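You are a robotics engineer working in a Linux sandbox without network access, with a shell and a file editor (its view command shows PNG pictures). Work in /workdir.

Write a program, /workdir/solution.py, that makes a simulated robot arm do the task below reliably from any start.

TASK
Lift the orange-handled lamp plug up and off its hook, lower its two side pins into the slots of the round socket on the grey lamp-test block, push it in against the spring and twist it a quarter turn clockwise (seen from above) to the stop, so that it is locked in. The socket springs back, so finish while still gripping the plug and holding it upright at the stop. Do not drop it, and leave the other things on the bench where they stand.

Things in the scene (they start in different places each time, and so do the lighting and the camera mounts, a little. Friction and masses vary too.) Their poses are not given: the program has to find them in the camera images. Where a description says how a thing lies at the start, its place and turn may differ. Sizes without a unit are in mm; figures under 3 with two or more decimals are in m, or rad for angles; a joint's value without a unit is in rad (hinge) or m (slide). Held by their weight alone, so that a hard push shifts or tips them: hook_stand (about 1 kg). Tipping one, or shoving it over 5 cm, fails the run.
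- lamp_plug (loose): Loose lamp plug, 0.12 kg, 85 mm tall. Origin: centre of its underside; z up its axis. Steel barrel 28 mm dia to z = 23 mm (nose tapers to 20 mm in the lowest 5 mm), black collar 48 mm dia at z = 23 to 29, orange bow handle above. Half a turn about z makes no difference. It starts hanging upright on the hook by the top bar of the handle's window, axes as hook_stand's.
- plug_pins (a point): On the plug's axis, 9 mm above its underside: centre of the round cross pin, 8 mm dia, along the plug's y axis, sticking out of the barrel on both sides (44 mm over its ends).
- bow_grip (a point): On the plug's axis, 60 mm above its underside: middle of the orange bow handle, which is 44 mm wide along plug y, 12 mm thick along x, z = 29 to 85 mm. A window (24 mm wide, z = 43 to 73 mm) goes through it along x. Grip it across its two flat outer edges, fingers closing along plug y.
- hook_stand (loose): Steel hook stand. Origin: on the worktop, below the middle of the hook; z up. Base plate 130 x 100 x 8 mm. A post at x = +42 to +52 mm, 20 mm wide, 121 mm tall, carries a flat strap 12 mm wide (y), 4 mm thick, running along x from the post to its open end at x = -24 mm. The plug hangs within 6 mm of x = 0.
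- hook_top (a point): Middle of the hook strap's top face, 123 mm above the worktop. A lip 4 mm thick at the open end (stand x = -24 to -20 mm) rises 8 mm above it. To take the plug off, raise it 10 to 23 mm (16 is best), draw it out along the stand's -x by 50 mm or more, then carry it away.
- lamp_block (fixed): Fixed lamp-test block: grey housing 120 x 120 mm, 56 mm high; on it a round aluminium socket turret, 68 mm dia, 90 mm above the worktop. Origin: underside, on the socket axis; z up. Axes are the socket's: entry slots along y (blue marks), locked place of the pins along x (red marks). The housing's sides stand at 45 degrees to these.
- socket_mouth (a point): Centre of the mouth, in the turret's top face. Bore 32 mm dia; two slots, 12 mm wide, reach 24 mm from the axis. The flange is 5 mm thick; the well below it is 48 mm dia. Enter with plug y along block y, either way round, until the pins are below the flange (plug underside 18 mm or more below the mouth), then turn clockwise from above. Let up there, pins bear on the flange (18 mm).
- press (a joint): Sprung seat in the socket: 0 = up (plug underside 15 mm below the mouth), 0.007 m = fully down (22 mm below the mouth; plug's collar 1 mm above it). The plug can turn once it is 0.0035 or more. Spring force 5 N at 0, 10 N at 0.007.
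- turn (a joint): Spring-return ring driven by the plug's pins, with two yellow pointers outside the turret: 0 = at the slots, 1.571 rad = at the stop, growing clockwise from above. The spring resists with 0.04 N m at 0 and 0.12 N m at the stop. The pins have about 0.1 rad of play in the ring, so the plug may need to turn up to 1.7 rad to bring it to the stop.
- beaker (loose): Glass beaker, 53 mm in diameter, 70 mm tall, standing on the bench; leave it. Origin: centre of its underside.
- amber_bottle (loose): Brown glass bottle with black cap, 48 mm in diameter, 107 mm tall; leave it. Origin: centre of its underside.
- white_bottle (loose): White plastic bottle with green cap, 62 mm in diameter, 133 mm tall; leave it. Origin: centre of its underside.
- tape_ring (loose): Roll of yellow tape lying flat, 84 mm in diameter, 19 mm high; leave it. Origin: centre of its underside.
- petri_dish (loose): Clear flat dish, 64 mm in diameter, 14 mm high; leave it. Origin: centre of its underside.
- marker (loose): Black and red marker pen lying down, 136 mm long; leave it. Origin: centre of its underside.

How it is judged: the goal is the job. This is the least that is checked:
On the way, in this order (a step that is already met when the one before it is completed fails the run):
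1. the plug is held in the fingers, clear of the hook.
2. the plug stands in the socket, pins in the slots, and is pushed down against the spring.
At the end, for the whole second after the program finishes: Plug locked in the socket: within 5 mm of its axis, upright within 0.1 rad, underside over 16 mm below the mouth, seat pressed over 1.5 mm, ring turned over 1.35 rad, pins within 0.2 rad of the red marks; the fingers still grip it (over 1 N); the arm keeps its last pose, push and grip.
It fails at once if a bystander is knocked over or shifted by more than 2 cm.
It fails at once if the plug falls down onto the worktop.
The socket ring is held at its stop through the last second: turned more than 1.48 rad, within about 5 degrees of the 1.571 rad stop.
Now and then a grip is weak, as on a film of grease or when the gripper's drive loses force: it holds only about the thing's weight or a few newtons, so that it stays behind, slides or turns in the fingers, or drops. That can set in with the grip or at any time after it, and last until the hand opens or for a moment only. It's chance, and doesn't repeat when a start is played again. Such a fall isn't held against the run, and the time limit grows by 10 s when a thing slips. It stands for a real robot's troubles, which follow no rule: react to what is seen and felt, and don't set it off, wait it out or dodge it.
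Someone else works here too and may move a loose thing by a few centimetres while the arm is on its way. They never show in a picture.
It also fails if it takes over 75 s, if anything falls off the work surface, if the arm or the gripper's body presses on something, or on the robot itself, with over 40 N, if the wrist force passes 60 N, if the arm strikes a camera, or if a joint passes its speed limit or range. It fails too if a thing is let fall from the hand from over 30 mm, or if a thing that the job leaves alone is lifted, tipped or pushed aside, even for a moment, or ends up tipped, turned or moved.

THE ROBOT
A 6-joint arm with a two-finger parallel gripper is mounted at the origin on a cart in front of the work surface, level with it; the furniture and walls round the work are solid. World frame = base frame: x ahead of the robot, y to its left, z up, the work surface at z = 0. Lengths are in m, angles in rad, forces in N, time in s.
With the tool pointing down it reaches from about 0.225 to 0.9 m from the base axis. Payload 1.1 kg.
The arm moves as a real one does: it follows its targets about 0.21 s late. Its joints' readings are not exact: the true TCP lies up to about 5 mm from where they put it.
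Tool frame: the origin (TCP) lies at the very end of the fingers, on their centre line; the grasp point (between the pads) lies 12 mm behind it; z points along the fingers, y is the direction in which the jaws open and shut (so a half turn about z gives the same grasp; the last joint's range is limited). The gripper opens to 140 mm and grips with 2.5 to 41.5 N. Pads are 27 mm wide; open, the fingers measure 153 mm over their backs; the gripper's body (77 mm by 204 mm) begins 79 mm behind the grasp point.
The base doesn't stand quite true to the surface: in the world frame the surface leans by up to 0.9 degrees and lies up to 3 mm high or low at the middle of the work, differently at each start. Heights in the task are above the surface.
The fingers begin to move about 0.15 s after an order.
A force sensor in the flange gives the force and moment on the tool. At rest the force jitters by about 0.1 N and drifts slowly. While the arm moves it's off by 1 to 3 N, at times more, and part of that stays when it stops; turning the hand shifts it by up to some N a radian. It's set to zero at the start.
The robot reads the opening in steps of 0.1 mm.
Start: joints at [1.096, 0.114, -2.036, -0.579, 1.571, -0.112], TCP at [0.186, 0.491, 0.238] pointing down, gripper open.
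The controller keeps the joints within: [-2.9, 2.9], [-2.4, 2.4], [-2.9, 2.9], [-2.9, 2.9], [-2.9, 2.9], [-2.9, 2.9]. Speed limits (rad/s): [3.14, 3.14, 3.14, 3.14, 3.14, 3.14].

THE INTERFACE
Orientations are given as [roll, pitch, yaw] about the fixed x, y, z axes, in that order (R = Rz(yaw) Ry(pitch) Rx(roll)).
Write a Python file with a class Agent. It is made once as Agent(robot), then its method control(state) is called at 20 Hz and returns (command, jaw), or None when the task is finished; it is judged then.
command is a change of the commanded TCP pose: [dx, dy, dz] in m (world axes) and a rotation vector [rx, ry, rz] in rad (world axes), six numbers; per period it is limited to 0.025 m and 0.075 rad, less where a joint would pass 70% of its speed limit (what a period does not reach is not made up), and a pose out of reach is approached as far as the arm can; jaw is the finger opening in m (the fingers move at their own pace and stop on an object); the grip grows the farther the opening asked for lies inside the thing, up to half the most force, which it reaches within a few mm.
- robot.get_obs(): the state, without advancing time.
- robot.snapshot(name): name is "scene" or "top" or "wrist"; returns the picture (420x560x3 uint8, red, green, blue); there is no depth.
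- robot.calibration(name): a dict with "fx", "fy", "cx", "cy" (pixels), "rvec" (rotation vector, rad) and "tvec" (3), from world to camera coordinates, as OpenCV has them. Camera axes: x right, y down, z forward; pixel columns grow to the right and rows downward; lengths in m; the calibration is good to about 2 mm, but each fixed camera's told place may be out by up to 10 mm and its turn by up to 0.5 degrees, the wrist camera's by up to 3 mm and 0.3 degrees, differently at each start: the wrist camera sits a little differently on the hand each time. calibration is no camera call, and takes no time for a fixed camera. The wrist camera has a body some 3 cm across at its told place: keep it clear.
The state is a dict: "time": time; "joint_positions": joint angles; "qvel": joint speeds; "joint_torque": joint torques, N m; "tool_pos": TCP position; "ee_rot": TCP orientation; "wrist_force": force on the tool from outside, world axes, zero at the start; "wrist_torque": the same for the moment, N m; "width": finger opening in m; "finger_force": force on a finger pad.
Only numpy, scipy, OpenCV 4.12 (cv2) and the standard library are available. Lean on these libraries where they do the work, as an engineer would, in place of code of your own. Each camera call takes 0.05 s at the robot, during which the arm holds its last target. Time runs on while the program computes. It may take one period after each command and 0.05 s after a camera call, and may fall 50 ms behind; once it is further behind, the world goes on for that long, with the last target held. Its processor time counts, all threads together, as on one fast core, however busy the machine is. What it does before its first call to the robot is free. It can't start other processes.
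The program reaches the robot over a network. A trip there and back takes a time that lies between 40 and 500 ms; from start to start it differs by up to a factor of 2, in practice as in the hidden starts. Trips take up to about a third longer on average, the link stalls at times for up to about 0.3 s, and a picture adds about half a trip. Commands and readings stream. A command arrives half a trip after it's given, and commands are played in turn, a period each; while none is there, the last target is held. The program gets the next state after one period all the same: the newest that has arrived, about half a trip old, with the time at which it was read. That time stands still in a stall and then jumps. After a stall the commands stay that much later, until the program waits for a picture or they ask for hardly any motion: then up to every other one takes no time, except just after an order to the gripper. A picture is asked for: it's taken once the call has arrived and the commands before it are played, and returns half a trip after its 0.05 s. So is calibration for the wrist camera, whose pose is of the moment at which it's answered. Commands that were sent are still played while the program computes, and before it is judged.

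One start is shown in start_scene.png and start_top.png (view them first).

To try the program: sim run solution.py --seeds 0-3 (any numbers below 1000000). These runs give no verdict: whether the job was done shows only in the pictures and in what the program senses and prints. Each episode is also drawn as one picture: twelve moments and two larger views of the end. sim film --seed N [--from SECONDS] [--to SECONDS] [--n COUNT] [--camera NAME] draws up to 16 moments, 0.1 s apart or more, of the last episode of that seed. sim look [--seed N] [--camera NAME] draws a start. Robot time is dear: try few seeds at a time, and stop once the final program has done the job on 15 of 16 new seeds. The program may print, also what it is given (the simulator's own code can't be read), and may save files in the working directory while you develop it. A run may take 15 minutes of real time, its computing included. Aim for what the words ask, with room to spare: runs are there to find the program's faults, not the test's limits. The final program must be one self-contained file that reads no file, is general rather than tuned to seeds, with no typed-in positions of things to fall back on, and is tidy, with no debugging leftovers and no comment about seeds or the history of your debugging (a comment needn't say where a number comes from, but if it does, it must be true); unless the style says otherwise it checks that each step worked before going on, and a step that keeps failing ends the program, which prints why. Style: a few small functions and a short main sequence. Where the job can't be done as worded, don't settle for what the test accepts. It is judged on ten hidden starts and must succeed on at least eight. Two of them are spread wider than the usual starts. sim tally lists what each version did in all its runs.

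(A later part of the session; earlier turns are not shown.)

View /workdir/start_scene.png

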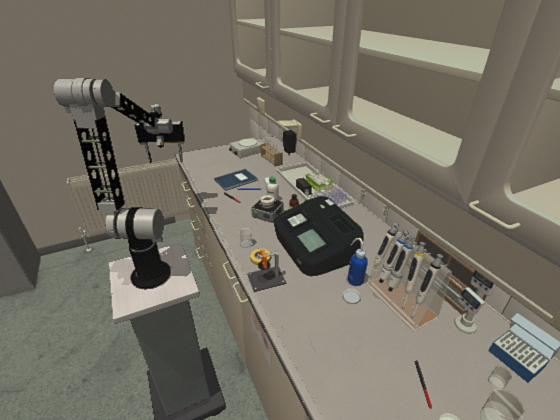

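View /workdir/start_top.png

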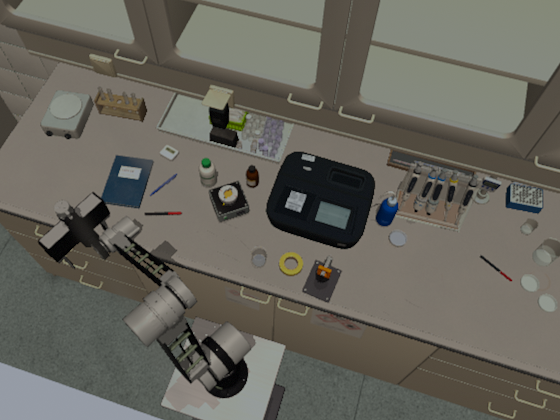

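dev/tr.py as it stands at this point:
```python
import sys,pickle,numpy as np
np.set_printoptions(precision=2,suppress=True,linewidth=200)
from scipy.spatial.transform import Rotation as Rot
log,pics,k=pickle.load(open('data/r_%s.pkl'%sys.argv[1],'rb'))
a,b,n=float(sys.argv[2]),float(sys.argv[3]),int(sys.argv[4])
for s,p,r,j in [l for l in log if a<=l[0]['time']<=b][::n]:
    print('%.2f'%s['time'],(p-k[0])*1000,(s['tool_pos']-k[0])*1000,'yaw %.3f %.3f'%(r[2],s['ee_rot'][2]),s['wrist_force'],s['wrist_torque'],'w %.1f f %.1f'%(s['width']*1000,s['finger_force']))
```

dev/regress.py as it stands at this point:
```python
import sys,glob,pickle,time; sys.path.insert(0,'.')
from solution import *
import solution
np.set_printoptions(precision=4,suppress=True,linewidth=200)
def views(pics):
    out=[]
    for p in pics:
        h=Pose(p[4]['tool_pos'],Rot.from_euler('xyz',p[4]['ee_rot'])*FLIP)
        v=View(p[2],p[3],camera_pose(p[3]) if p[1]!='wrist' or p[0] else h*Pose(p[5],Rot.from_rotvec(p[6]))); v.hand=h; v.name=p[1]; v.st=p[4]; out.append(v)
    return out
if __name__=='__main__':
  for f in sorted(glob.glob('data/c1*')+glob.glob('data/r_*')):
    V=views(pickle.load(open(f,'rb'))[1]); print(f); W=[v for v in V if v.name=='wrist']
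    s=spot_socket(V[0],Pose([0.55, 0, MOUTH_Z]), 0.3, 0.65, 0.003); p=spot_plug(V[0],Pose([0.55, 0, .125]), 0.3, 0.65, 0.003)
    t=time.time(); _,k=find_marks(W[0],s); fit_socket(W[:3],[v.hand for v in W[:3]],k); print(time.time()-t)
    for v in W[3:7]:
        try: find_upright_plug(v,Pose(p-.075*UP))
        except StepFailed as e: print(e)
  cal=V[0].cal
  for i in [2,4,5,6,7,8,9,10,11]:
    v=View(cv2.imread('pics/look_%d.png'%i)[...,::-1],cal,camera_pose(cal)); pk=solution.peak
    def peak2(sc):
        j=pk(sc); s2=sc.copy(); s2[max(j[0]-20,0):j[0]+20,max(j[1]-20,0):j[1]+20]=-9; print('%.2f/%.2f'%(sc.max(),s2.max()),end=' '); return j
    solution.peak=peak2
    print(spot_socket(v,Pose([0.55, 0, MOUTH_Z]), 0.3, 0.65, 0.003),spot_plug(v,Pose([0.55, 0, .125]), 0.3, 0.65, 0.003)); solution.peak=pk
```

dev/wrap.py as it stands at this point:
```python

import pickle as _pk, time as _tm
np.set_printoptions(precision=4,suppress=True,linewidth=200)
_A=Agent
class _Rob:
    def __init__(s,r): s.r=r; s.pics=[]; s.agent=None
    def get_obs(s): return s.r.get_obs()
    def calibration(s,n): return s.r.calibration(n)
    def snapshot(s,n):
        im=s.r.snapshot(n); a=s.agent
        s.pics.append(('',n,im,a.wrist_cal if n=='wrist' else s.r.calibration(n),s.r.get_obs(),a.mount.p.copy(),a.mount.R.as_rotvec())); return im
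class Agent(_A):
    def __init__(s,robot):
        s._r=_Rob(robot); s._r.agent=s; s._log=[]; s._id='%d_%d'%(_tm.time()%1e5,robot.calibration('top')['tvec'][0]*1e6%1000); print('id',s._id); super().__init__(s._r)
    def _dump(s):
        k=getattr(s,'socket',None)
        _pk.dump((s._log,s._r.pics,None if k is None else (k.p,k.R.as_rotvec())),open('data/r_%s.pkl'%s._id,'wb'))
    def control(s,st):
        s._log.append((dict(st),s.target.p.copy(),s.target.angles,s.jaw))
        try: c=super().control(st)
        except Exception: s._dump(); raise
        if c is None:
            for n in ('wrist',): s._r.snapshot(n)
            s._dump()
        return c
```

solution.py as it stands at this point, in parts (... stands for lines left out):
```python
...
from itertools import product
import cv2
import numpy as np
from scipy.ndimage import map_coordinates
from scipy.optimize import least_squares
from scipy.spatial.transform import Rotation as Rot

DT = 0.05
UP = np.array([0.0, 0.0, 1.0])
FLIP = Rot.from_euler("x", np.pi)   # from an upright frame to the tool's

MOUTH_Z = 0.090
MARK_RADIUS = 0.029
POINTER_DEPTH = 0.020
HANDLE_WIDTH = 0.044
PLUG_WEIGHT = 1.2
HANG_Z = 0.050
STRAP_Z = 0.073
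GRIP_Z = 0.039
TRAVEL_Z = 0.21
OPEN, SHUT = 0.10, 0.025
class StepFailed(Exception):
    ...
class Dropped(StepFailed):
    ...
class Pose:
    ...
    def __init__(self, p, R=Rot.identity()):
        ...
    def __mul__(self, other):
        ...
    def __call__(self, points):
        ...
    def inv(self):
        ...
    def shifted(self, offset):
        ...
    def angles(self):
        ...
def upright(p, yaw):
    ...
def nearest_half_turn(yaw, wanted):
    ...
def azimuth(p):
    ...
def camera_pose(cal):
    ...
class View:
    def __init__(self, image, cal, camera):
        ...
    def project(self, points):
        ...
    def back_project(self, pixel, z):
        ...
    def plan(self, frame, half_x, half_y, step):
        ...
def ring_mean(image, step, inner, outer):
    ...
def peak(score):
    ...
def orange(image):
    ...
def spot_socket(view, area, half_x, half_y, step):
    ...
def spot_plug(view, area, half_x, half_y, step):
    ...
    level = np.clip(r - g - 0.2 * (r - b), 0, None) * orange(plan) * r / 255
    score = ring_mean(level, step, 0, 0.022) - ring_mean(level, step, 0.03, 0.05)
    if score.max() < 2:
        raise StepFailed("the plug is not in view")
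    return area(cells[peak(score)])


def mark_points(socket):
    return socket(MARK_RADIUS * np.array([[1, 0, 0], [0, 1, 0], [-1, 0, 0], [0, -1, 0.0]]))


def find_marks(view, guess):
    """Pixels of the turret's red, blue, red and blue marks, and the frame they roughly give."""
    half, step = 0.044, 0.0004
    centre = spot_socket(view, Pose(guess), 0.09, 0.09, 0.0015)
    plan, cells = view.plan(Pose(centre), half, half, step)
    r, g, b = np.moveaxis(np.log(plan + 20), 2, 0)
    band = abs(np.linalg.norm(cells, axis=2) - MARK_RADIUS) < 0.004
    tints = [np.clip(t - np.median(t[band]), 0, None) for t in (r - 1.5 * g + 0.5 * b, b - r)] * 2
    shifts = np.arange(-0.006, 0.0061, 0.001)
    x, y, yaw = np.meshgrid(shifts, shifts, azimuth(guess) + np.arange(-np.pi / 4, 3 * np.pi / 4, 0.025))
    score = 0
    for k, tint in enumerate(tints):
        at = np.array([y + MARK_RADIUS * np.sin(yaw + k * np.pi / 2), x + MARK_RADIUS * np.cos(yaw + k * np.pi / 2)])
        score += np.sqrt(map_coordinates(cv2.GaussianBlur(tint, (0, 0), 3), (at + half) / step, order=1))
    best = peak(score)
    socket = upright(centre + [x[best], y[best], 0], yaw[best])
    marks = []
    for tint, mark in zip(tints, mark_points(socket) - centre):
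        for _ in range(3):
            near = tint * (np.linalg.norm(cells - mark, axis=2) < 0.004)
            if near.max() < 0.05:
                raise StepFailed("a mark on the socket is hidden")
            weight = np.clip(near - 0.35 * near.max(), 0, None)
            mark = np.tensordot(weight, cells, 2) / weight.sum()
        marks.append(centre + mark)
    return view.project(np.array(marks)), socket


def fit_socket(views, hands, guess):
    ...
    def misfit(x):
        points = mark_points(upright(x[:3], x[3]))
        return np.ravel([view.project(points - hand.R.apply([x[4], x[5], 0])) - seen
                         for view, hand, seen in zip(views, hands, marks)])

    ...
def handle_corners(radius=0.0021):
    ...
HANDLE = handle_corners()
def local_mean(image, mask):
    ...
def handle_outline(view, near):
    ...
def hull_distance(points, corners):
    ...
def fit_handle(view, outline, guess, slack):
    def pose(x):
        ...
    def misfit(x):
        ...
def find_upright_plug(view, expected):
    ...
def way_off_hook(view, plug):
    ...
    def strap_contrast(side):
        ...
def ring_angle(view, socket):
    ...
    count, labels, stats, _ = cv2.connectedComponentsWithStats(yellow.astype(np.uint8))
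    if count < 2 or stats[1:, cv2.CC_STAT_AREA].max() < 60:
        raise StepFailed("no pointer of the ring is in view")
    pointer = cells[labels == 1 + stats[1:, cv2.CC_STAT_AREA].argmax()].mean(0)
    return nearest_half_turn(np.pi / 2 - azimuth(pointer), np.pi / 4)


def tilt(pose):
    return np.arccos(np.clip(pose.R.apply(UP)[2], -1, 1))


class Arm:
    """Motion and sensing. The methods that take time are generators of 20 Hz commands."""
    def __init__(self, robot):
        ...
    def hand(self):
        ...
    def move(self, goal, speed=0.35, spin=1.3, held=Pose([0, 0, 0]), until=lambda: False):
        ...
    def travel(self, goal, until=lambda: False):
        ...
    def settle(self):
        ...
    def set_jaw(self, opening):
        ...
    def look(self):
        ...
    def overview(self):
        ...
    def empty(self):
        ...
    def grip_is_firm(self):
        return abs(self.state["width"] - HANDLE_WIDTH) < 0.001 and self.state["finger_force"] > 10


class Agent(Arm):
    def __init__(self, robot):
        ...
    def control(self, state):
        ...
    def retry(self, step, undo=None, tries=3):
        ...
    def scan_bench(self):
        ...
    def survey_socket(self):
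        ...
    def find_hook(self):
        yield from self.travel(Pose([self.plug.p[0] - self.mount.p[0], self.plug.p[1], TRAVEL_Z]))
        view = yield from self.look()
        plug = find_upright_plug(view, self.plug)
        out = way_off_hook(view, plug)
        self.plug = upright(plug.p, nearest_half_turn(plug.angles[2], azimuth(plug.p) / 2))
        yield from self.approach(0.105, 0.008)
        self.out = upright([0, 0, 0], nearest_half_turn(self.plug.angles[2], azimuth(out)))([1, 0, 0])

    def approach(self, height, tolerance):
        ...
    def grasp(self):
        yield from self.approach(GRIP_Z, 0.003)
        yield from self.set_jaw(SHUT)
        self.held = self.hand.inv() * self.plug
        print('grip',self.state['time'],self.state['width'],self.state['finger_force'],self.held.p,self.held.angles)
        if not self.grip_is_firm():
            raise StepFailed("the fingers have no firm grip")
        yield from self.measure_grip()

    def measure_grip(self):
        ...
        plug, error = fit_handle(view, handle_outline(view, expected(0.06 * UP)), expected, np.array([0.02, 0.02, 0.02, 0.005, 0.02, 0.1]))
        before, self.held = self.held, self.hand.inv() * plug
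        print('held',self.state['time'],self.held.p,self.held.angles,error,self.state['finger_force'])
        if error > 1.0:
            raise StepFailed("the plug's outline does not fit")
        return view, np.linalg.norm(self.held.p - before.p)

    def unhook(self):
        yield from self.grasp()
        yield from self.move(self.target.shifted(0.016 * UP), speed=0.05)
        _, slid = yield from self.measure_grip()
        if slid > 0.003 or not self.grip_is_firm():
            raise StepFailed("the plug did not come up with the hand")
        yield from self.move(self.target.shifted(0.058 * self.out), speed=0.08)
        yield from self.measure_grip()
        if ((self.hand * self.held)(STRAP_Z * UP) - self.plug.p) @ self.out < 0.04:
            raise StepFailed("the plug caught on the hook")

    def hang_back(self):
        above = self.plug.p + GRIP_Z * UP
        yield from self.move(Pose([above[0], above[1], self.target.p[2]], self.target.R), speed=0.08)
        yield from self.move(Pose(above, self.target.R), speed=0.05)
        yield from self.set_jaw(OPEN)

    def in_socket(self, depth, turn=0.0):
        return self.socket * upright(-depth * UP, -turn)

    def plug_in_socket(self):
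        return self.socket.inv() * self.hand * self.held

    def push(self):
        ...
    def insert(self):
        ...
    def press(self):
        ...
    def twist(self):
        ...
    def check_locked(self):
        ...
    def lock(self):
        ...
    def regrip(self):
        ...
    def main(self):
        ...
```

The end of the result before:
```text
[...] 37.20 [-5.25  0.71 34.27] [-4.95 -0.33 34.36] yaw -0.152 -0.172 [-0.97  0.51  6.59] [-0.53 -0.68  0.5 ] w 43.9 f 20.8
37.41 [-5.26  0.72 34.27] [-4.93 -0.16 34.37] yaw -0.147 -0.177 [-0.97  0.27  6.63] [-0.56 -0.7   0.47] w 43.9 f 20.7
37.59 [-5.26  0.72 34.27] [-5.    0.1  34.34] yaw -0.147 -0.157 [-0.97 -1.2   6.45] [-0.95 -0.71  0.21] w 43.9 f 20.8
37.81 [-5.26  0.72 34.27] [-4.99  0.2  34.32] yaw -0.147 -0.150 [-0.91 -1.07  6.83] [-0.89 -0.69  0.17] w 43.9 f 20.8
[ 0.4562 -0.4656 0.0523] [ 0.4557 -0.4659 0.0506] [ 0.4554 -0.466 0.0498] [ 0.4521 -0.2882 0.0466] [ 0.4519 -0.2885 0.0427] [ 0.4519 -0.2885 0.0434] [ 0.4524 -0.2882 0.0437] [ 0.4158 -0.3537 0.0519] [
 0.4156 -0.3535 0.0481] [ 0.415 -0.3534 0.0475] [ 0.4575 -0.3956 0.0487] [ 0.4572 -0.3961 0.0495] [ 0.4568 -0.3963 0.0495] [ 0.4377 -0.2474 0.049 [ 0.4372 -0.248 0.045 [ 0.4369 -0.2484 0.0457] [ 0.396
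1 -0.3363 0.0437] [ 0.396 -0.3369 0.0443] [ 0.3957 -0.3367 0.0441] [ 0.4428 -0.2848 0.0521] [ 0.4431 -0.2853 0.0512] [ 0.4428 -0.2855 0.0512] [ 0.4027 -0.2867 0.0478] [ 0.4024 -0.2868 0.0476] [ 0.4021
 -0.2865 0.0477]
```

```bash
cd /workdir; python3 dev/tr.py 26042_307 17.9 22.5 1; sim film --seed 11 --from 18.4 --to 22 --n 16 --camera wrist
```

```text
17.93 [-204.4  -526.43   16.07] [-204.67 -526.44   12.68] yaw -0.203 -0.204 [-2.35  2.39 -0.56] [-0.02 -0.03  0.02] w 43.9 f 20.7
17.98 [-204.4  -526.43   16.07] [-204.57 -526.55   13.98] yaw -0.203 -0.204 [-1.9   2.05 -1.27] [-0.02 -0.01  0.02] w 43.9 f 20.7
18.04 [-204.4  -526.43   16.07] [-204.56 -526.57   14.97] yaw -0.203 -0.204 [-1.63  1.88 -1.73] [-0.03 -0.01  0.03] w 43.9 f 20.7
18.07 [-204.4  -526.43   16.07] [-204.57 -526.55   15.25] yaw -0.203 -0.204 [-1.93  2.05 -1.61] [-0.02 -0.01  0.01] w 43.9 f 20.7
18.13 [-204.4  -526.43   16.07] [-204.6  -526.47   15.48] yaw -0.203 -0.204 [-1.77  2.01 -1.85] [-0.02 -0.01  0.02] w 43.9 f 20.7
18.18 [-204.4  -526.43   16.07] [-204.63 -526.44   15.57] yaw -0.203 -0.204 [-1.63  1.88 -1.74] [-0.01 -0.01  0.02] w 43.9 f 20.7
18.49 [-204.84 -526.4    15.85] [-204.57 -526.46   15.89] yaw -0.204 -0.204 [-1.88  2.24 -1.85] [-0.01 -0.01  0.03] w 43.9 f 15.0
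18.54 [-205.63 -526.24   15.85] [-204.56 -526.48   15.93] yaw -0.204 -0.204 [-1.75  1.89 -1.4 ] [-0.03 -0.01  0.03] w 43.9 f 14.6
18.54 [-206.93 -525.97   15.85] [-204.56 -526.48   15.93] yaw -0.204 -0.204 [-1.75  1.89 -1.4 ] [-0.03 -0.01  0.03] w 43.9 f 14.6
18.54 [-208.71 -525.6    15.85] [-204.56 -526.48   15.93] yaw -0.204 -0.204 [-1.75  1.89 -1.4 ] [-0.03 -0.01  0.03] w 43.9 f 14.6
18.54 [-210.95 -525.14   15.85] [-204.56 -526.48   15.93] yaw -0.204 -0.204 [-1.75  1.89 -1.4 ] [-0.03 -0.01  0.03] w 43.9 f 14.6
18.73 [-213.6  -524.59   15.85] [-204.51 -526.51   16.07] yaw -0.204 -0.203 [-1.84  2.39 -1.6 ] [-0.02 -0.01  0.02] w 43.9 f 14.6
18.78 [-216.6  -523.97   15.85] [-204.51 -526.52   16.11] yaw -0.204 -0.203 [-1.84  2.38 -1.52] [-0.02 -0.02  0.03] w 43.9 f 14.6
18.84 [-219.91 -523.29   15.85] [-204.48 -526.56   16.21] yaw -0.204 -0.203 [-1.61  2.2  -1.26] [-0.02 -0.03  0.01] w 43.9 f 14.6
18.88 [-223.47 -522.55   15.85] [-204.49 -526.55   16.25] yaw -0.204 -0.203 [-1.87  2.31 -1.66] [-0.   -0.02  0.02] w 43.9 f 14.6
18.94 [-227.2  -521.78   15.85] [-204.7  -526.65   16.47] yaw -0.204 -0.203 [-1.7   2.19 -1.24] [-0.03 -0.05  0.03] w 43.9 f 14.6
18.98 [-231.04 -520.99   15.85] [-205.18 -526.56   16.47] yaw -0.204 -0.203 [-2.04  2.28 -0.53] [-0.01 -0.04  0.04] w 43.9 f 14.6
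19.04 [-234.92 -520.19   15.85] [-206.73 -526.21   16.45] yaw -0.204 -0.203 [-1.9   2.22 -0.53] [-0.04 -0.06  0.03] w 43.9 f 14.6
19.07 [-238.76 -519.4    15.85] [-207.51 -526.06   16.45] yaw -0.204 -0.203 [-1.48  1.98 -0.63] [-0.04 -0.08  0.02] w 43.9 f 14.6
19.12 [-242.49 -518.63   15.85] [-209.41 -525.66   16.44] yaw -0.204 -0.203 [-1.77  2.26 -0.24] [-0.03 -0.05  0.02] w 43.9 f 14.6
19.19 [-246.05 -517.89   15.85] [-212.98 -524.91   16.42] yaw -0.204 -0.203 [-1.03  2.71  0.49] [-0.02 -0.09  0.03] w 43.9 f 14.6
19.24 [-249.36 -517.21   15.85] [-215.82 -524.32   16.4 ] yaw -0.204 -0.203 [-1.41  2.53  0.58] [-0.03 -0.06  0.04] w 43.9 f 14.6
19.27 [-252.37 -516.59   15.85] [-217.25 -524.01   16.44] yaw -0.204 -0.203 [-0.77  2.06  0.55] [-0.07 -0.2   0.04] w 43.9 f 14.6
19.34 [-255.01 -516.04   15.85] [-221.97 -523.03   16.55] yaw -0.204 -0.203 [-0.35  2.28  0.23] [-0.01 -0.29  0.04] w 43.9 f 14.6
19.38 [-257.25 -515.58   15.85] [-224.38 -522.36   16.72] yaw -0.204 -0.203 [ 3.55  1.62 -1.98] [-0.2  -1.04  0.04] w 43.9 f 20.8
19.43 [-259.03 -515.21   15.85] [-227.56 -521.83   16.66] yaw -0.204 -0.203 [ 1.08  2.   -0.81] [-0.14 -0.51  0.02] w 43.9 f 20.7
19.48 [-260.33 -514.94   15.85] [-232.05 -520.84   16.51] yaw -0.204 -0.203 [0.32 1.54 0.39] [-0.1  -0.48  0.03] w 43.9 f 20.7
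19.54 [-261.12 -514.78   15.85] [-236.45 -519.97   16.49] yaw -0.204 -0.203 [-0.15  1.59  0.06] [-0.09 -0.47  0.03] w 43.9 f 20.7
19.59 [-261.38 -514.73   15.85] [-240.14 -519.26   16.48] yaw -0.204 -0.203 [0.81 1.43 0.3 ] [-0.11 -0.46  0.03] w 43.9 f 20.7
19.63 [-261.38 -514.73   15.85] [-243.1  -518.67   16.46] yaw -0.204 -0.203 [0.86 1.54 0.05] [-0.11 -0.46  0.03] w 43.9 f 20.7
19.69 [-261.38 -514.73   15.85] [-246.96 -517.9    16.44] yaw -0.204 -0.204 [0.97 1.37 0.35] [-0.11 -0.46  0.02] w 43.9 f 20.7
19.73 [-261.38 -514.73   15.85] [-249.49 -517.37   16.42] yaw -0.204 -0.204 [0.54 1.13 0.29] [-0.12 -0.46  0.03] w 43.9 f 20.7
19.79 [-261.38 -514.73   15.85] [-252.65 -516.75   16.4 ] yaw -0.204 -0.204 [0.73 1.66 0.95] [-0.11 -0.47  0.04] w 43.9 f 20.7
19.83 [-261.38 -514.73   15.85] [-254.59 -516.35   16.39] yaw -0.204 -0.204 [0.48 1.28 0.76] [-0.12 -0.47  0.02] w 43.9 f 20.7
19.87 [-261.38 -514.73   15.85] [-255.93 -516.07   16.39] yaw -0.204 -0.204 [0.33 1.56 0.85] [-0.11 -0.48  0.02] w 43.9 f 20.7
19.94 [-261.38 -514.73   15.85] [-258.22 -515.59   16.36] yaw -0.204 -0.204 [0.95 1.4  1.09] [-0.12 -0.48  0.02] w 43.9 f 20.7
19.99 [-261.38 -514.73   15.85] [-259.18 -515.39   16.36] yaw -0.204 -0.204 [1.   1.67 1.13] [-0.13 -0.5   0.03] w 43.9 f 20.7
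20.02 [-261.38 -514.73   15.85] [-259.54 -515.31   16.35] yaw -0.204 -0.204 [0.83 1.58 1.41] [-0.12 -0.5   0.03] w 43.9 f 20.7
20.08 [-261.38 -514.73   15.85] [-260.14 -515.19   16.35] yaw -0.204 -0.204 [0.62 1.44 1.25] [-0.12 -0.53  0.02] w 43.9 f 20.7
20.14 [-261.38 -514.73   15.85] [-260.42 -515.14   16.35] yaw -0.204 -0.203 [1.11 1.55 1.54] [-0.14 -0.54  0.05] w 43.9 f 20.7
20.49 [-260.94 -515.     17.92] [-260.94 -515.     16.32] yaw -0.203 -0.203 [1.15 1.6  2.08] [-0.17 -0.61  0.02] w 43.9 f 20.7
20.55 [-260.94 -515.     22.64] [-260.98 -515.     16.31] yaw -0.203 -0.203 [1.34 1.29 2.41] [-0.18 -0.61  0.03] w 43.9 f 20.7
20.61 [-260.94 -515.     30.21] [-261.   -514.99   16.31] yaw -0.203 -0.203 [1.22 1.4  2.63] [-0.2  -0.61  0.04] w 43.9 f 20.7
20.66 [-260.94 -515.     40.18] [-261.03 -514.98   16.32] yaw -0.203 -0.203 [1.12 1.28 1.99] [-0.18 -0.6   0.03] w 43.9 f 20.7
20.71 [-260.94 -515.     51.97] [-261.27 -514.86   16.35] yaw -0.203 -0.203 [ 0.6   1.19 -0.42] [-0.25 -0.52  0.03] w 43.9 f 20.7
20.76 [-260.94 -515.     64.9 ] [-261.99 -514.18   16.56] yaw -0.203 -0.204 [ 0.53  1.34 -2.13] [-0.19 -0.44  0.03] w 43.9 f 20.7
20.79 [-260.94 -515.     78.22] [-262.64 -513.4    17.19] yaw -0.203 -0.204 [ 0.08  1.64 -2.45] [-0.14 -0.42  0.03] w 43.9 f 20.7
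20.86 [-260.94 -515.     91.16] [-263.67 -512.18   21.23] yaw -0.203 -0.204 [-0.73  1.44 -2.84] [-0.08 -0.35  0.03] w 43.9 f 20.7
20.90 [-260.94 -515.    102.95] [-263.91 -512.1    26.08] yaw -0.203 -0.204 [-2.85  1.5  -2.48] [-0.02 -0.01  0.01] w 43.9 f 20.8
20.94 [-260.94 -515.    112.92] [-264.06 -512.12   32.35] yaw -0.203 -0.204 [-3.12  2.62 -2.27] [-0.02 -0.01  0.04] w 43.9 f 20.7
20.99 [-260.94 -515.    120.48] [-263.95 -512.34   41.64] yaw -0.203 -0.204 [-2.25  2.14 -1.75] [-0.02 -0.01  0.02] w 43.9 f 20.8
21.04 [-260.94 -515.    125.21] [-264.8  -511.09   50.68] yaw -0.203 -0.204 [ -1.21   0.8  -10.53] [-0.19 -0.21  0.03] w 43.9 f 20.7
21.09 [-260.94 -515.    126.81] [-265.27 -510.66   61.18] yaw -0.203 -0.204 [-3.09  3.65 -4.25] [0.07 0.1  0.03] w 43.9 f 20.7
21.13 [-260.7  -514.54  126.81] [-265.   -512.08   71.75] yaw -0.202 -0.204 [-7.44  2.1  -2.38] [0.08 0.94 0.03] w 43.9 f 20.7
21.21 [-259.98 -513.15  126.81] [-265.68 -510.84   86.97] yaw -0.197 -0.204 [-1.76  3.33 -9.13] [0.1  0.24 0.03] w 43.9 f 20.8
21.26 [-258.8  -510.85  126.81] [-264.51 -512.01   97.85] yaw -0.189 -0.204 [-0.23  2.55 -0.32] [ 0.01 -0.05  0.01] w 43.9 f 20.7
21.30 [-257.14 -507.63  126.81] [-263.16 -513.69  106.61] yaw -0.178 -0.204 [-0.43  2.05  0.48] [-0.08 -0.07  0.03] w 43.9 f 20.7
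21.33 [-255.02 -503.51  126.81] [-262.94 -514.39  111.84] yaw -0.163 -0.204 [-3.64  0.59 -0.92] [-0.27  0.06  0.03] w 43.9 f 20.7
21.41 [-252.45 -498.5   126.81] [-262.65 -514.29  118.9 ] yaw -0.146 -0.204 [-1.62  1.99 -0.11] [-0.05 -0.02  0.03] w 43.9 f 20.8
21.45 [-249.43 -492.63  126.81] [-262.62 -513.88  120.88] yaw -0.125 -0.202 [-2.05  1.72 -0.4 ] [-0.04  0.    0.01] w 43.9 f 20.7
21.49 [-245.97 -485.92  126.81] [-262.29 -513.02  122.07] yaw -0.102 -0.200 [-2.21  1.54 -1.59] [-0.06  0.02  0.02] w 43.9 f 20.7
21.55 [-242.1  -478.38  126.81] [-261.24 -511.08  123.07] yaw -0.076 -0.193 [-2.67  1.62 -1.21] [-0.05 -0.    0.03] w 43.9 f 20.7
21.60 [-237.81 -470.06  126.81] [-259.67 -508.75  123.83] yaw -0.047 -0.184 [-2.7   1.27 -2.  ] [-0.04  0.01  0.04] w 43.9 f 20.8
21.65 [-233.14 -460.97  126.81] [-257.37 -505.92  124.84] yaw -0.015 -0.173 [-2.39  2.18 -1.4 ] [-0.06  0.01  0.01] w 43.9 f 20.7
21.69 [-228.09 -451.15  126.81] [-255.23 -502.78  125.46] yaw 0.019 -0.161 [-2.84  1.5  -0.82] [-0.08 -0.01  0.02] w 43.9 f 20.7
21.76 [-222.68 -440.63  126.81] [-251.63 -496.34  125.95] yaw 0.056 -0.138 [-2.7   1.65 -0.9 ] [-0.03  0.    0.04] w 43.9 f 20.7
21.80 [-216.93 -429.46  126.81] [-249.18 -491.56  126.04] yaw 0.095 -0.122 [-3.    0.65 -0.89] [-0.04 -0.01  0.02] w 43.9 f 20.7
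21.82 [-210.87 -417.68  126.81] [-247.59 -488.43  126.07] yaw 0.136 -0.111 [-3.64  1.15 -0.92] [-0.05 -0.01  0.03] w 43.9 f 20.7
21.91 [-204.52 -405.33  126.81] [-241.56 -476.51  126.08] yaw 0.179 -0.070 [-2.77  3.15 -1.54] [-0.04 -0.01  0.02] w 43.9 f 20.7
21.95 [-197.89 -392.45  126.81] [-238.13 -469.75  126.05] yaw 0.224 -0.047 [-3.21  1.63 -0.51] [-0.03 -0.01  0.03] w 43.9 f 20.7
21.98 [-191.02 -379.09  126.81] [-235.94 -465.44  126.03] yaw 0.271 -0.032 [-3.07  1.77 -0.49] [-0.06 -0.    0.02] w 43.9 f 20.7
22.04 [-183.93 -365.3   126.81] [-229.62 -453.1   125.98] yaw 0.319 0.011 [-2.35  2.03 -1.38] [-0.04  0.02  0.03] w 43.9 f 20.7
22.10 [-176.64 -351.13  126.81] [-223.46 -441.36  126.02] yaw 0.368 0.052 [-3.34  0.48 -0.86] [-0.04 -0.    0.02] w 43.9 f 20.7
22.14 [-169.18 -336.63  126.81] [-218.76 -432.44  126.05] yaw 0.419 0.083 [-2.69  0.51 -0.36] [-0.03  0.01  0.05] w 43.9 f 20.7
22.21 [-161.58 -321.85  126.81] [-210.79 -417.24  126.09] yaw 0.470 0.137 [-2.21  0.26  0.26] [-0.05  0.01  0.03] w 43.9 f 20.7
22.26 [-153.86 -306.85  126.81] [-204.49 -405.17  126.11] yaw 0.522 0.179 [-1.76  0.22 -1.61] [-0.04 -0.02  0.03] w 43.9 f 20.7
22.29 [-146.06 -291.69  126.81] [-200.13 -396.84  126.13] yaw 0.575 0.208 [-1.95  0.98 -2.82] [-0.04  0.01  0.01] w 43.9 f 20.7
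22.29 [-138.21 -276.41  126.81] [-200.13 -396.84  126.13] yaw 0.628 0.208 [-1.95  0.98 -2.82] [-0.04  0.01  0.01] w 43.9 f 20.7
22.40 [-130.32 -261.08  126.81] [-185.8  -367.97  126.08] yaw 0.682 0.308 [-1.58  0.41 -1.89] [-0.02  0.01  0.02] w 43.9 f 20.7
22.44 [-122.43 -245.75  126.81] [-180.11 -356.33  125.94] yaw 0.735 0.349 [-1.5   0.55 -2.65] [-0.01 -0.01  0.01] w 43.9 f 20.7
picture: /workdir/pics/part_0_11.png
```

View /workdir/pics/part_0_11.png

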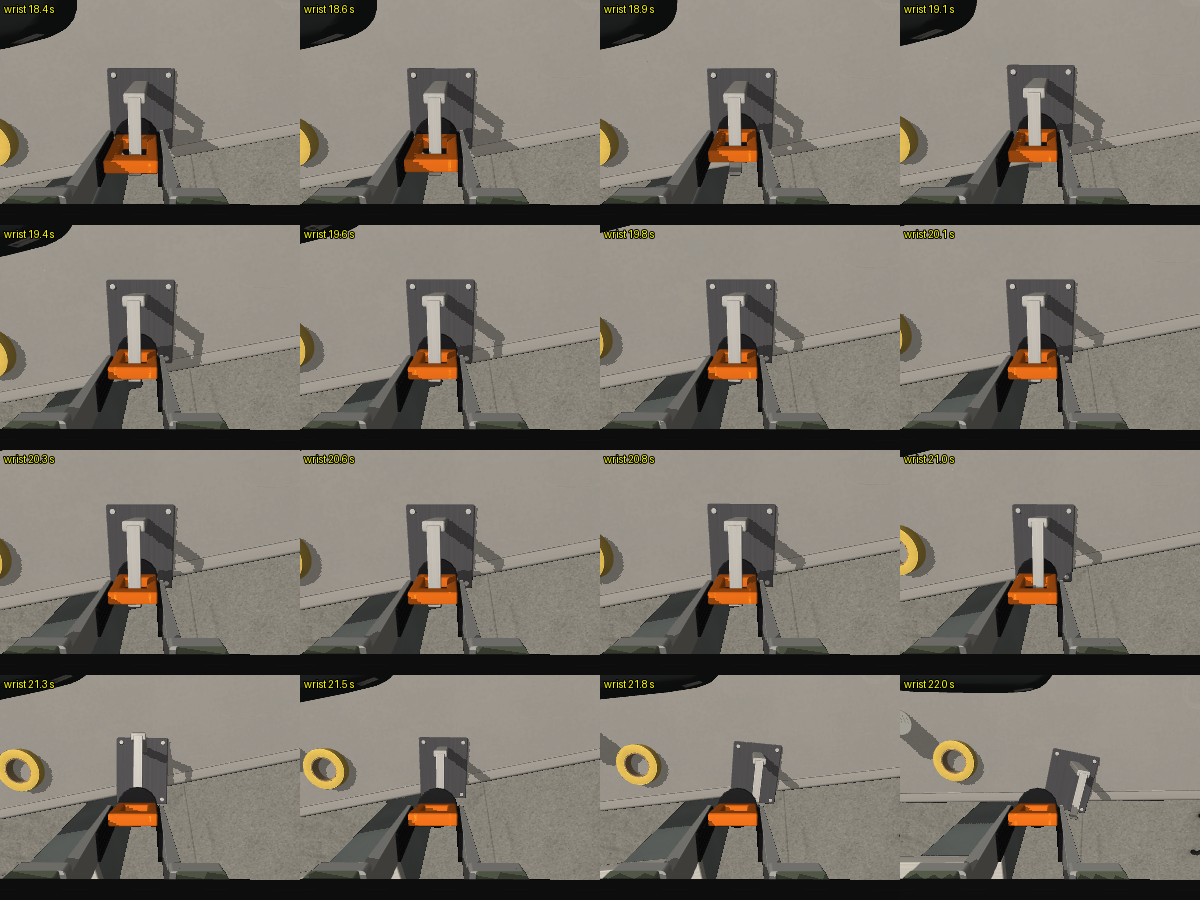

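```bash
cd /workdir; cat > dev/scr.py <<'E'
import sys; sys.path.insert(0,'dev')
from regress import *
import io,contextlib
o=[]
for f in sorted(glob.glob('data/r_259*_*')+glob.glob('data/r_260*_*')):
    V=views(pickle.load(open(f,'rb'))[1]); W=[v for v in V if v.name=='wrist']
    p=spot_plug(V[0],Pose([0.55, 0, .125]), 0.3, 0.65, 0.003)
    with contextlib.redirect_stdout(io.StringIO()):
        a=find_upright_plug(W[3],Pose(p-.075*UP)); b=find_upright_plug(W[5],a)
    fr=upright(b.p,b.angles[2])
    plan,cells=W[3].plan(fr*Pose([0,0,-.042]),.09,.07,.0005); L=np.log(plan.mean(2)+8)
    R=ring_mean(L,.0005,0,.003)-ring_mean(L,.0005,.005,.008); pts=[]
    for sx in(-1,1):
        for sy in(-1,1):
            m=(abs(cells[...,0]-.01-sx*.055)<.015)&(abs(cells[...,1]-sy*.04)<.008); j=peak(R*m); pts.append(np.r_[cells[j][:2]*1000,R[j]])
    pts=np.array(pts); p2,c2=W[3].plan(fr*Pose([0,0,.081]),.07,.07,.0005); g=p2[abs(c2[:,0,1])<.003].mean((0,2)); x=c2[0,:,0]; d=np.gradient(g); lip=x[np.argmax(d*(x<-.014)*(x>-.034))]
    print(pts[:,:2].mean(0),pts[2:,0].mean()-pts[:2,0].mean(),pts[1::2,1].mean()-pts[::2,1].mean(),pts[:,2],'lip',lip*1000,'origin->centre',pts[:,0].mean()-(lip*1000+24))
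    o.append(plan.astype(np.uint8))
cv2.imwrite('pics/m.png',np.vstack([np.hstack(o[i:i+4]) for i in range(0,12,4)])[...,::-1])
E
python3 dev/scr.py
```

View /workdir/pics/m.png

```text
[8.875 2.375] 110.7500000000001 80.75000000000007 [0.6692 0.6584 0.591  0.6075] lip -19.99999999999996 origin->centre 4.875000000000053
[3.5 1.5] 110.5000000000001 80.50000000000007 [0.5716 0.537  0.5583 0.5737] lip -23.499999999999964 origin->centre 3.0000000000000497
[8.875 2.375] 110.2500000000001 80.25000000000007 [0.5276 0.5439 0.6017 0.6059] lip -21.499999999999964 origin->centre 6.375000000000057
[3.   1.25] 111.0000000000001 81.00000000000007 [0.5427 0.5009 0.5211 0.5665] lip -25.499999999999968 origin->centre 4.500000000000053
[1.   1.25] 111.0000000000001 80.50000000000007 [0.5153 0.4948 0.5491 0.5219] lip -26.499999999999968 origin->centre 3.5000000000000533
[6.5 1.5] 110.5000000000001 80.50000000000007 [0.5913 0.5677 0.5588 0.5662] lip -22.999999999999964 origin->centre 5.500000000000055
[-2.25   1.125] 111.0000000000001 80.75000000000007 [0.6568 0.6529 0.6248 0.6352] lip -29.49999999999997 origin->centre 3.2500000000000497
[0.    0.625] 110.5000000000001 80.75000000000007 [0.7082 0.699  0.6512 0.6298] lip -27.999999999999968 origin->centre 4.000000000000053
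[5.625 3.25 ] 110.75000000000009 80.50000000000007 [0.5259 0.5035 0.5592 0.5466] lip -22.499999999999964 origin->centre 4.125000000000053
[ 8.25 -1.  ] 110.5000000000001 80.50000000000007 [0.6084 0.5803 0.6    0.6258] lip -20.999999999999964 origin->centre 5.250000000000057
[6.25  1.375] 110.50000000000009 80.25000000000007 [0.6804 0.61   0.6212 0.6352] lip -23.499999999999964 origin->centre 5.750000000000053
[1.25 0.5 ] 111.5000000000001 80.50000000000007 [0.5619 0.5367 0.5377 0.5553] lip -17.99999999999996 origin->centre -4.749999999999954
```

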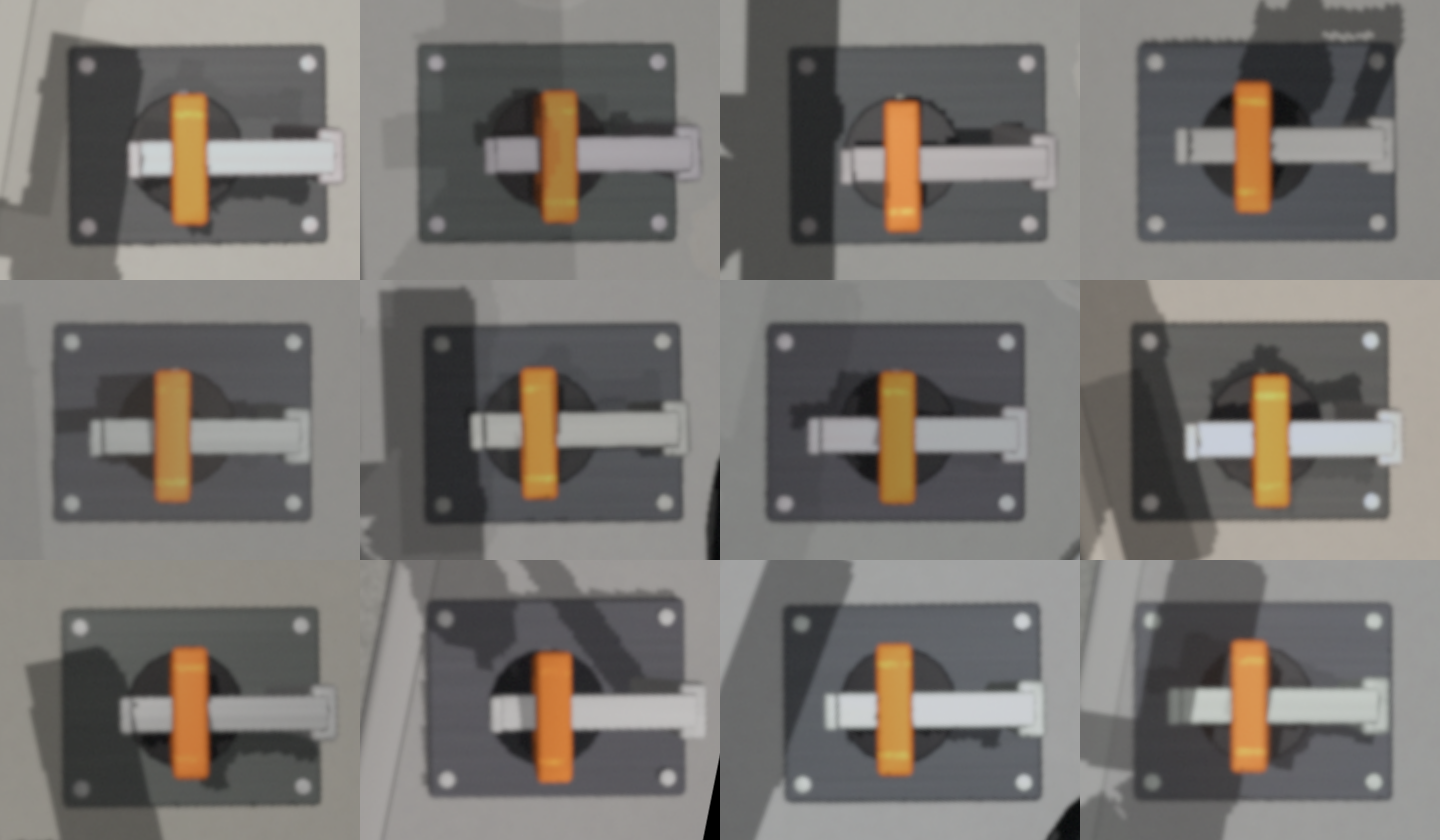

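```bash
cd /workdir; python3 - <<'E'
s=open('solution.py').read()
def rep(a,b,new):
    global s
    i=s.index(a); j=s.index(b,i); s=s[:i]+new+s[j:]
s=s.replace('''def tilt(pose)''','''def find_stand(view, expected):
    """The hook stand's frame, from whichever screws of its base plate are in view."""
    half, step = 0.12, 0.001
    plan, _ = view.plan(expected * Pose(SCREWS[0, 2] * UP), half, half, step)
    grey = np.log(plan.mean(2) + 8)
    spots = np.clip(ring_mean(grey, step, 0, 0.003) - ring_mean(grey, step, 0.005, 0.008), 0, None)
    shift, score = match_points(SCREWS, [spots] * 4, half, step, 0.045, 0.012, np.arange(-0.2, 0.2, 0.015))
    print('stand',shift.p,shift.angles[2],score)
    if score < 1.1:
        raise StepFailed("the hook stand is not in view")
    return expected * shift


def tilt(pose)''')
rep("def mark_points","def find_marks",'''def match_points(points, images, half, step, reach_x, reach_y, yaws):
    """The shift and turn that lay each point on a bright spot of its plan image, and their score."""
    x, y, yaw = np.meshgrid(np.arange(-reach_x, reach_x, 0.001), np.arange(-reach_y, reach_y, 0.001), yaws)
    score = 0
    for point, image in zip(points, images):
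        at = x + 1j * y + complex(*point[:2]) * np.exp(1j * yaw)
        score += np.sqrt(map_coordinates(image, (np.array([at.imag, at.real]) + half) / step, order=1))
    best = peak(score)
    return upright([x[best], y[best], 0], yaw[best]), score[best]


''')
rep("    shifts = np.arange(-0.006","    marks = []",'''    yaws = azimuth(guess) + np.arange(-np.pi / 4, 3 * np.pi / 4, 0.025)
    shift, _ = match_points(MARKS, [cv2.GaussianBlur(t, (0, 0), 3) for t in tints], half, step, 0.006, 0.006, yaws)
''')
s=s.replace("zip(tints, mark_points(socket) - centre)","zip(tints, shift(MARKS))").replace("return view.project(np.array(marks)), socket","return view.project(np.array(marks)), shift.shifted(centre)")
s=s.replace("mark_points(upright(x[:3], x[3]))","upright(x[:3], x[3])(MARKS)")
s=s.replace("POINTER_DEPTH =","""MARKS = MARK_RADIUS * np.array([[1, 0, 0], [0, 1, 0], [-1, 0, 0], [0, -1, 0]])
SCREWS = np.array([(x, y, 0.010) for x in (-0.05, 0.06) for y in (-0.04, 0.04)])
POINTER_DEPTH =""")
s=s.replace('''self.state["finger_force"] > 10''','''self.state["finger_force"] > 18.5''')
s=s.replace('''        self.out = upright([0, 0, 0], nearest_half_turn(self.plug.angles[2], azimuth(out)))([1, 0, 0])''','''        self.stand = upright(self.plug.p - HANG_Z * UP, nearest_half_turn(self.plug.angles[2], azimuth(-out)))''')
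s=s.replace('''            raise StepFailed("the fingers have no firm grip")
        yield from self.measure_grip()
''','''            raise StepFailed("the fingers have no firm grip")
        return (yield from self.measure_grip())[0]
''')
rep("    def unhook","    def in_socket",'''    def plug_on_stand(self):
        return self.stand.inv() * self.hand * self.held

    def unhook(self):
        view = yield from self.grasp()
        self.stand = find_stand(view, upright(self.plug.p - HANG_Z * UP, self.stand.angles[2]))
        yield from self.move(self.target.shifted(0.016 * UP), speed=0.05)
        _, slid = yield from self.measure_grip()
        if slid > 0.003 or not self.grip_is_firm():
            raise StepFailed("the plug did not come up with the hand")
        moment = self.state["wrist_torque"]
        yield from self.move(self.target.shifted(self.stand.R.apply([-0.055, 0, 0])), speed=0.045,
                             until=lambda: not self.grip_is_firm() or np.linalg.norm(self.state["wrist_torque"] - moment) > 0.2)
        view, slid = yield from self.measure_grip()
        self.stand = find_stand(view, self.stand)
        print('bar',self.plug_on_stand()(STRAP_Z * UP))
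        if self.plug_on_stand()(STRAP_Z * UP)[0] > (-0.022 if slid > 0.011 else -0.033):
            raise StepFailed("the plug is not clear of the hook")
        yield from self.move(self.target.shifted(self.stand.R.apply([min(-0.05 - self.plug_on_stand().p[0], 0), 0, 0])))

    def hang_back(self):
        """Set the plug down on the middle of the strap again and let go."""
        bar = self.plug_on_stand()(STRAP_Z * UP)
        yield from self.move(self.target.shifted(self.stand.R.apply([max(-0.004 - bar[0], 0), 0, 0])), speed=0.045)
        yield from self.move(self.target.shifted(min(HANG_Z + STRAP_Z + 0.002 - bar[2], 0) * UP), speed=0.05)
        yield from self.set_jaw(OPEN)
        self.plug = upright(self.stand([max(bar[0], -0.004), bar[1], HANG_Z]), self.plug.angles[2])

''')
open('solution.py','w').write(s)
E
cat > dev/drop.py <<'E'
_B=Agent
class Agent(_B):
    def control(s,st):
        c=super().control(st)
        if not hasattr(s,'_t') and hasattr(s,'held') and st['width']<.05 and st['tool_pos'][1]>-.2: s._t=st['time']; print('inject',s._t)
        if c is not None and hasattr(s,'_t') and st['time']<s._t+.7: c=(c[0],.046)
        return c
E
sed -i "s/for n in ('wrist',)/for n in ('wrist','top','scene')/" dev/wrap.py
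cat > dev/run.sh <<'E'
cd /workdir; cat solution.py dev/wrap.py $2 > dev/try.py; sim run dev/try.py --seeds $1
E
bash dev/run.sh 14-15 dev/drop.py
```

```text
seed 14: ran (27.4 s, 0.06 s of it while the program computed)
  peaks (forces smoothed over 0.04 s; joint_speed as a share of its limit): {'wrist_N': 2.57, 'joint_speed': 0.4}
  printed:
    id 26283_752
    socket [0.4791 0.2358 0.0866 1.9189 0.0024 0.001 ] 0.1051337417405336
    plug [ 0.4745 -0.4066  0.0483] [ 0.     -0.     -0.7246] 0.20664928791362355
    strap 0.6154804 -0.016039848
    plug [ 0.4742 -0.407   0.0483] [ 0.0001 -0.0003 -0.7173] 0.22292439542328882
    plug [ 0.4738 -0.407   0.0483] [ 0.     -0.0012 -0.7215] 0.35910389019633987
    grip 15.5417 0.04392 20.749959647655487 [-0.0004 -0.0004 -0.0389] [ 0.0004 -0.0011 -0.0044]
    held 15.7583 [ 0.0006 -0.0001 -0.0373] [-0.0007 -0.0036 -0.0051] 0.221215991594588 20.74986219406128
    stand [0.004 0.002 0.   ] -0.034999999999999865 2.3834097
    held 17.05 [ 0.0007 -0.0001 -0.0372] [-0.0002 -0.0049  0.0027] 0.24123673104139284 20.750067830085754
    held 19.6333 [ 0.0008 -0.0001 -0.0372] [-0.0004 -0.0059  0.002 ] 0.19970329767033917 20.749787986278534
    stand [ 0.    -0.002  0.   ] 0.025000000000000185 2.9595406
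    bar [-0.0582  0.0016  0.1406]
    inject 21.975
    Giving up: the plug has left the fingers
seed 15: ran (32.07 s, 0.06 s of it while the program computed)
  peaks (forces smoothed over 0.04 s; joint_speed as a share of its limit): {'wrist_N': 2.07, 'joint_speed': 0.4}
  printed:
    id 26283_180
    socket [ 0.5046  0.2727  0.0893  1.8137  0.0013 -0.0024] 0.10520493273068741
    plug [ 0.4011 -0.3297  0.0431] [-0.     0.    -0.234] 0.3373079703479687
    strap 0.57960296 -0.019224882
    plug [ 0.4004 -0.3295  0.0397] [ 0.0004  0.0005 -0.2317] 0.3470937511216871
    plug [ 0.4006 -0.3298  0.0404] [ 0.0012  0.0001 -0.2302] 0.36746898999998084
    grip 17.3667 0.04392 8.614035844802856 [ 0.0002 -0.0004 -0.0382] [0.0012 0.0001 0.001 ]
    unhook: the fingers have no firm grip; trying again
    plug [ 0.4007 -0.3293  0.0405] [ 0.0008  0.0002 -0.2287] 0.33474579652374925
    grip 20.1083 0.04392 20.750864446163177 [ 0.      0.0006 -0.0381] [ 0.0007 -0.      0.0016]
    held 20.4417 [ 0.      0.0001 -0.0364] [ 0.0007  0.0133 -0.0002] 0.2242200404907376 20.750349462032318
    stand [-0.001  0.004  0.   ] -0.034999999999999865 2.1714013
    held 21.8333 [ 0.0002  0.0001 -0.0363] [0.0007 0.0103 0.0006] 0.24226004419937291 20.7497638463974
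    held 24.5083 [ 0.0004  0.     -0.036 ] [0.0006 0.0096 0.0097] 0.1803768938179846 20.749228298664093
    stand [-0.001 -0.002  0.   ] 0.025000000000000185 2.9469597
    bar [-0.0517 -0.0012  0.1412]
    inject 26.4417
    Giving up: the plug has left the fingers
seed 14 drawn, picture: /workdir/pics/film_25_14.png
seed 15 drawn, picture: /workdir/pics/film_25_15.png
2 run
```

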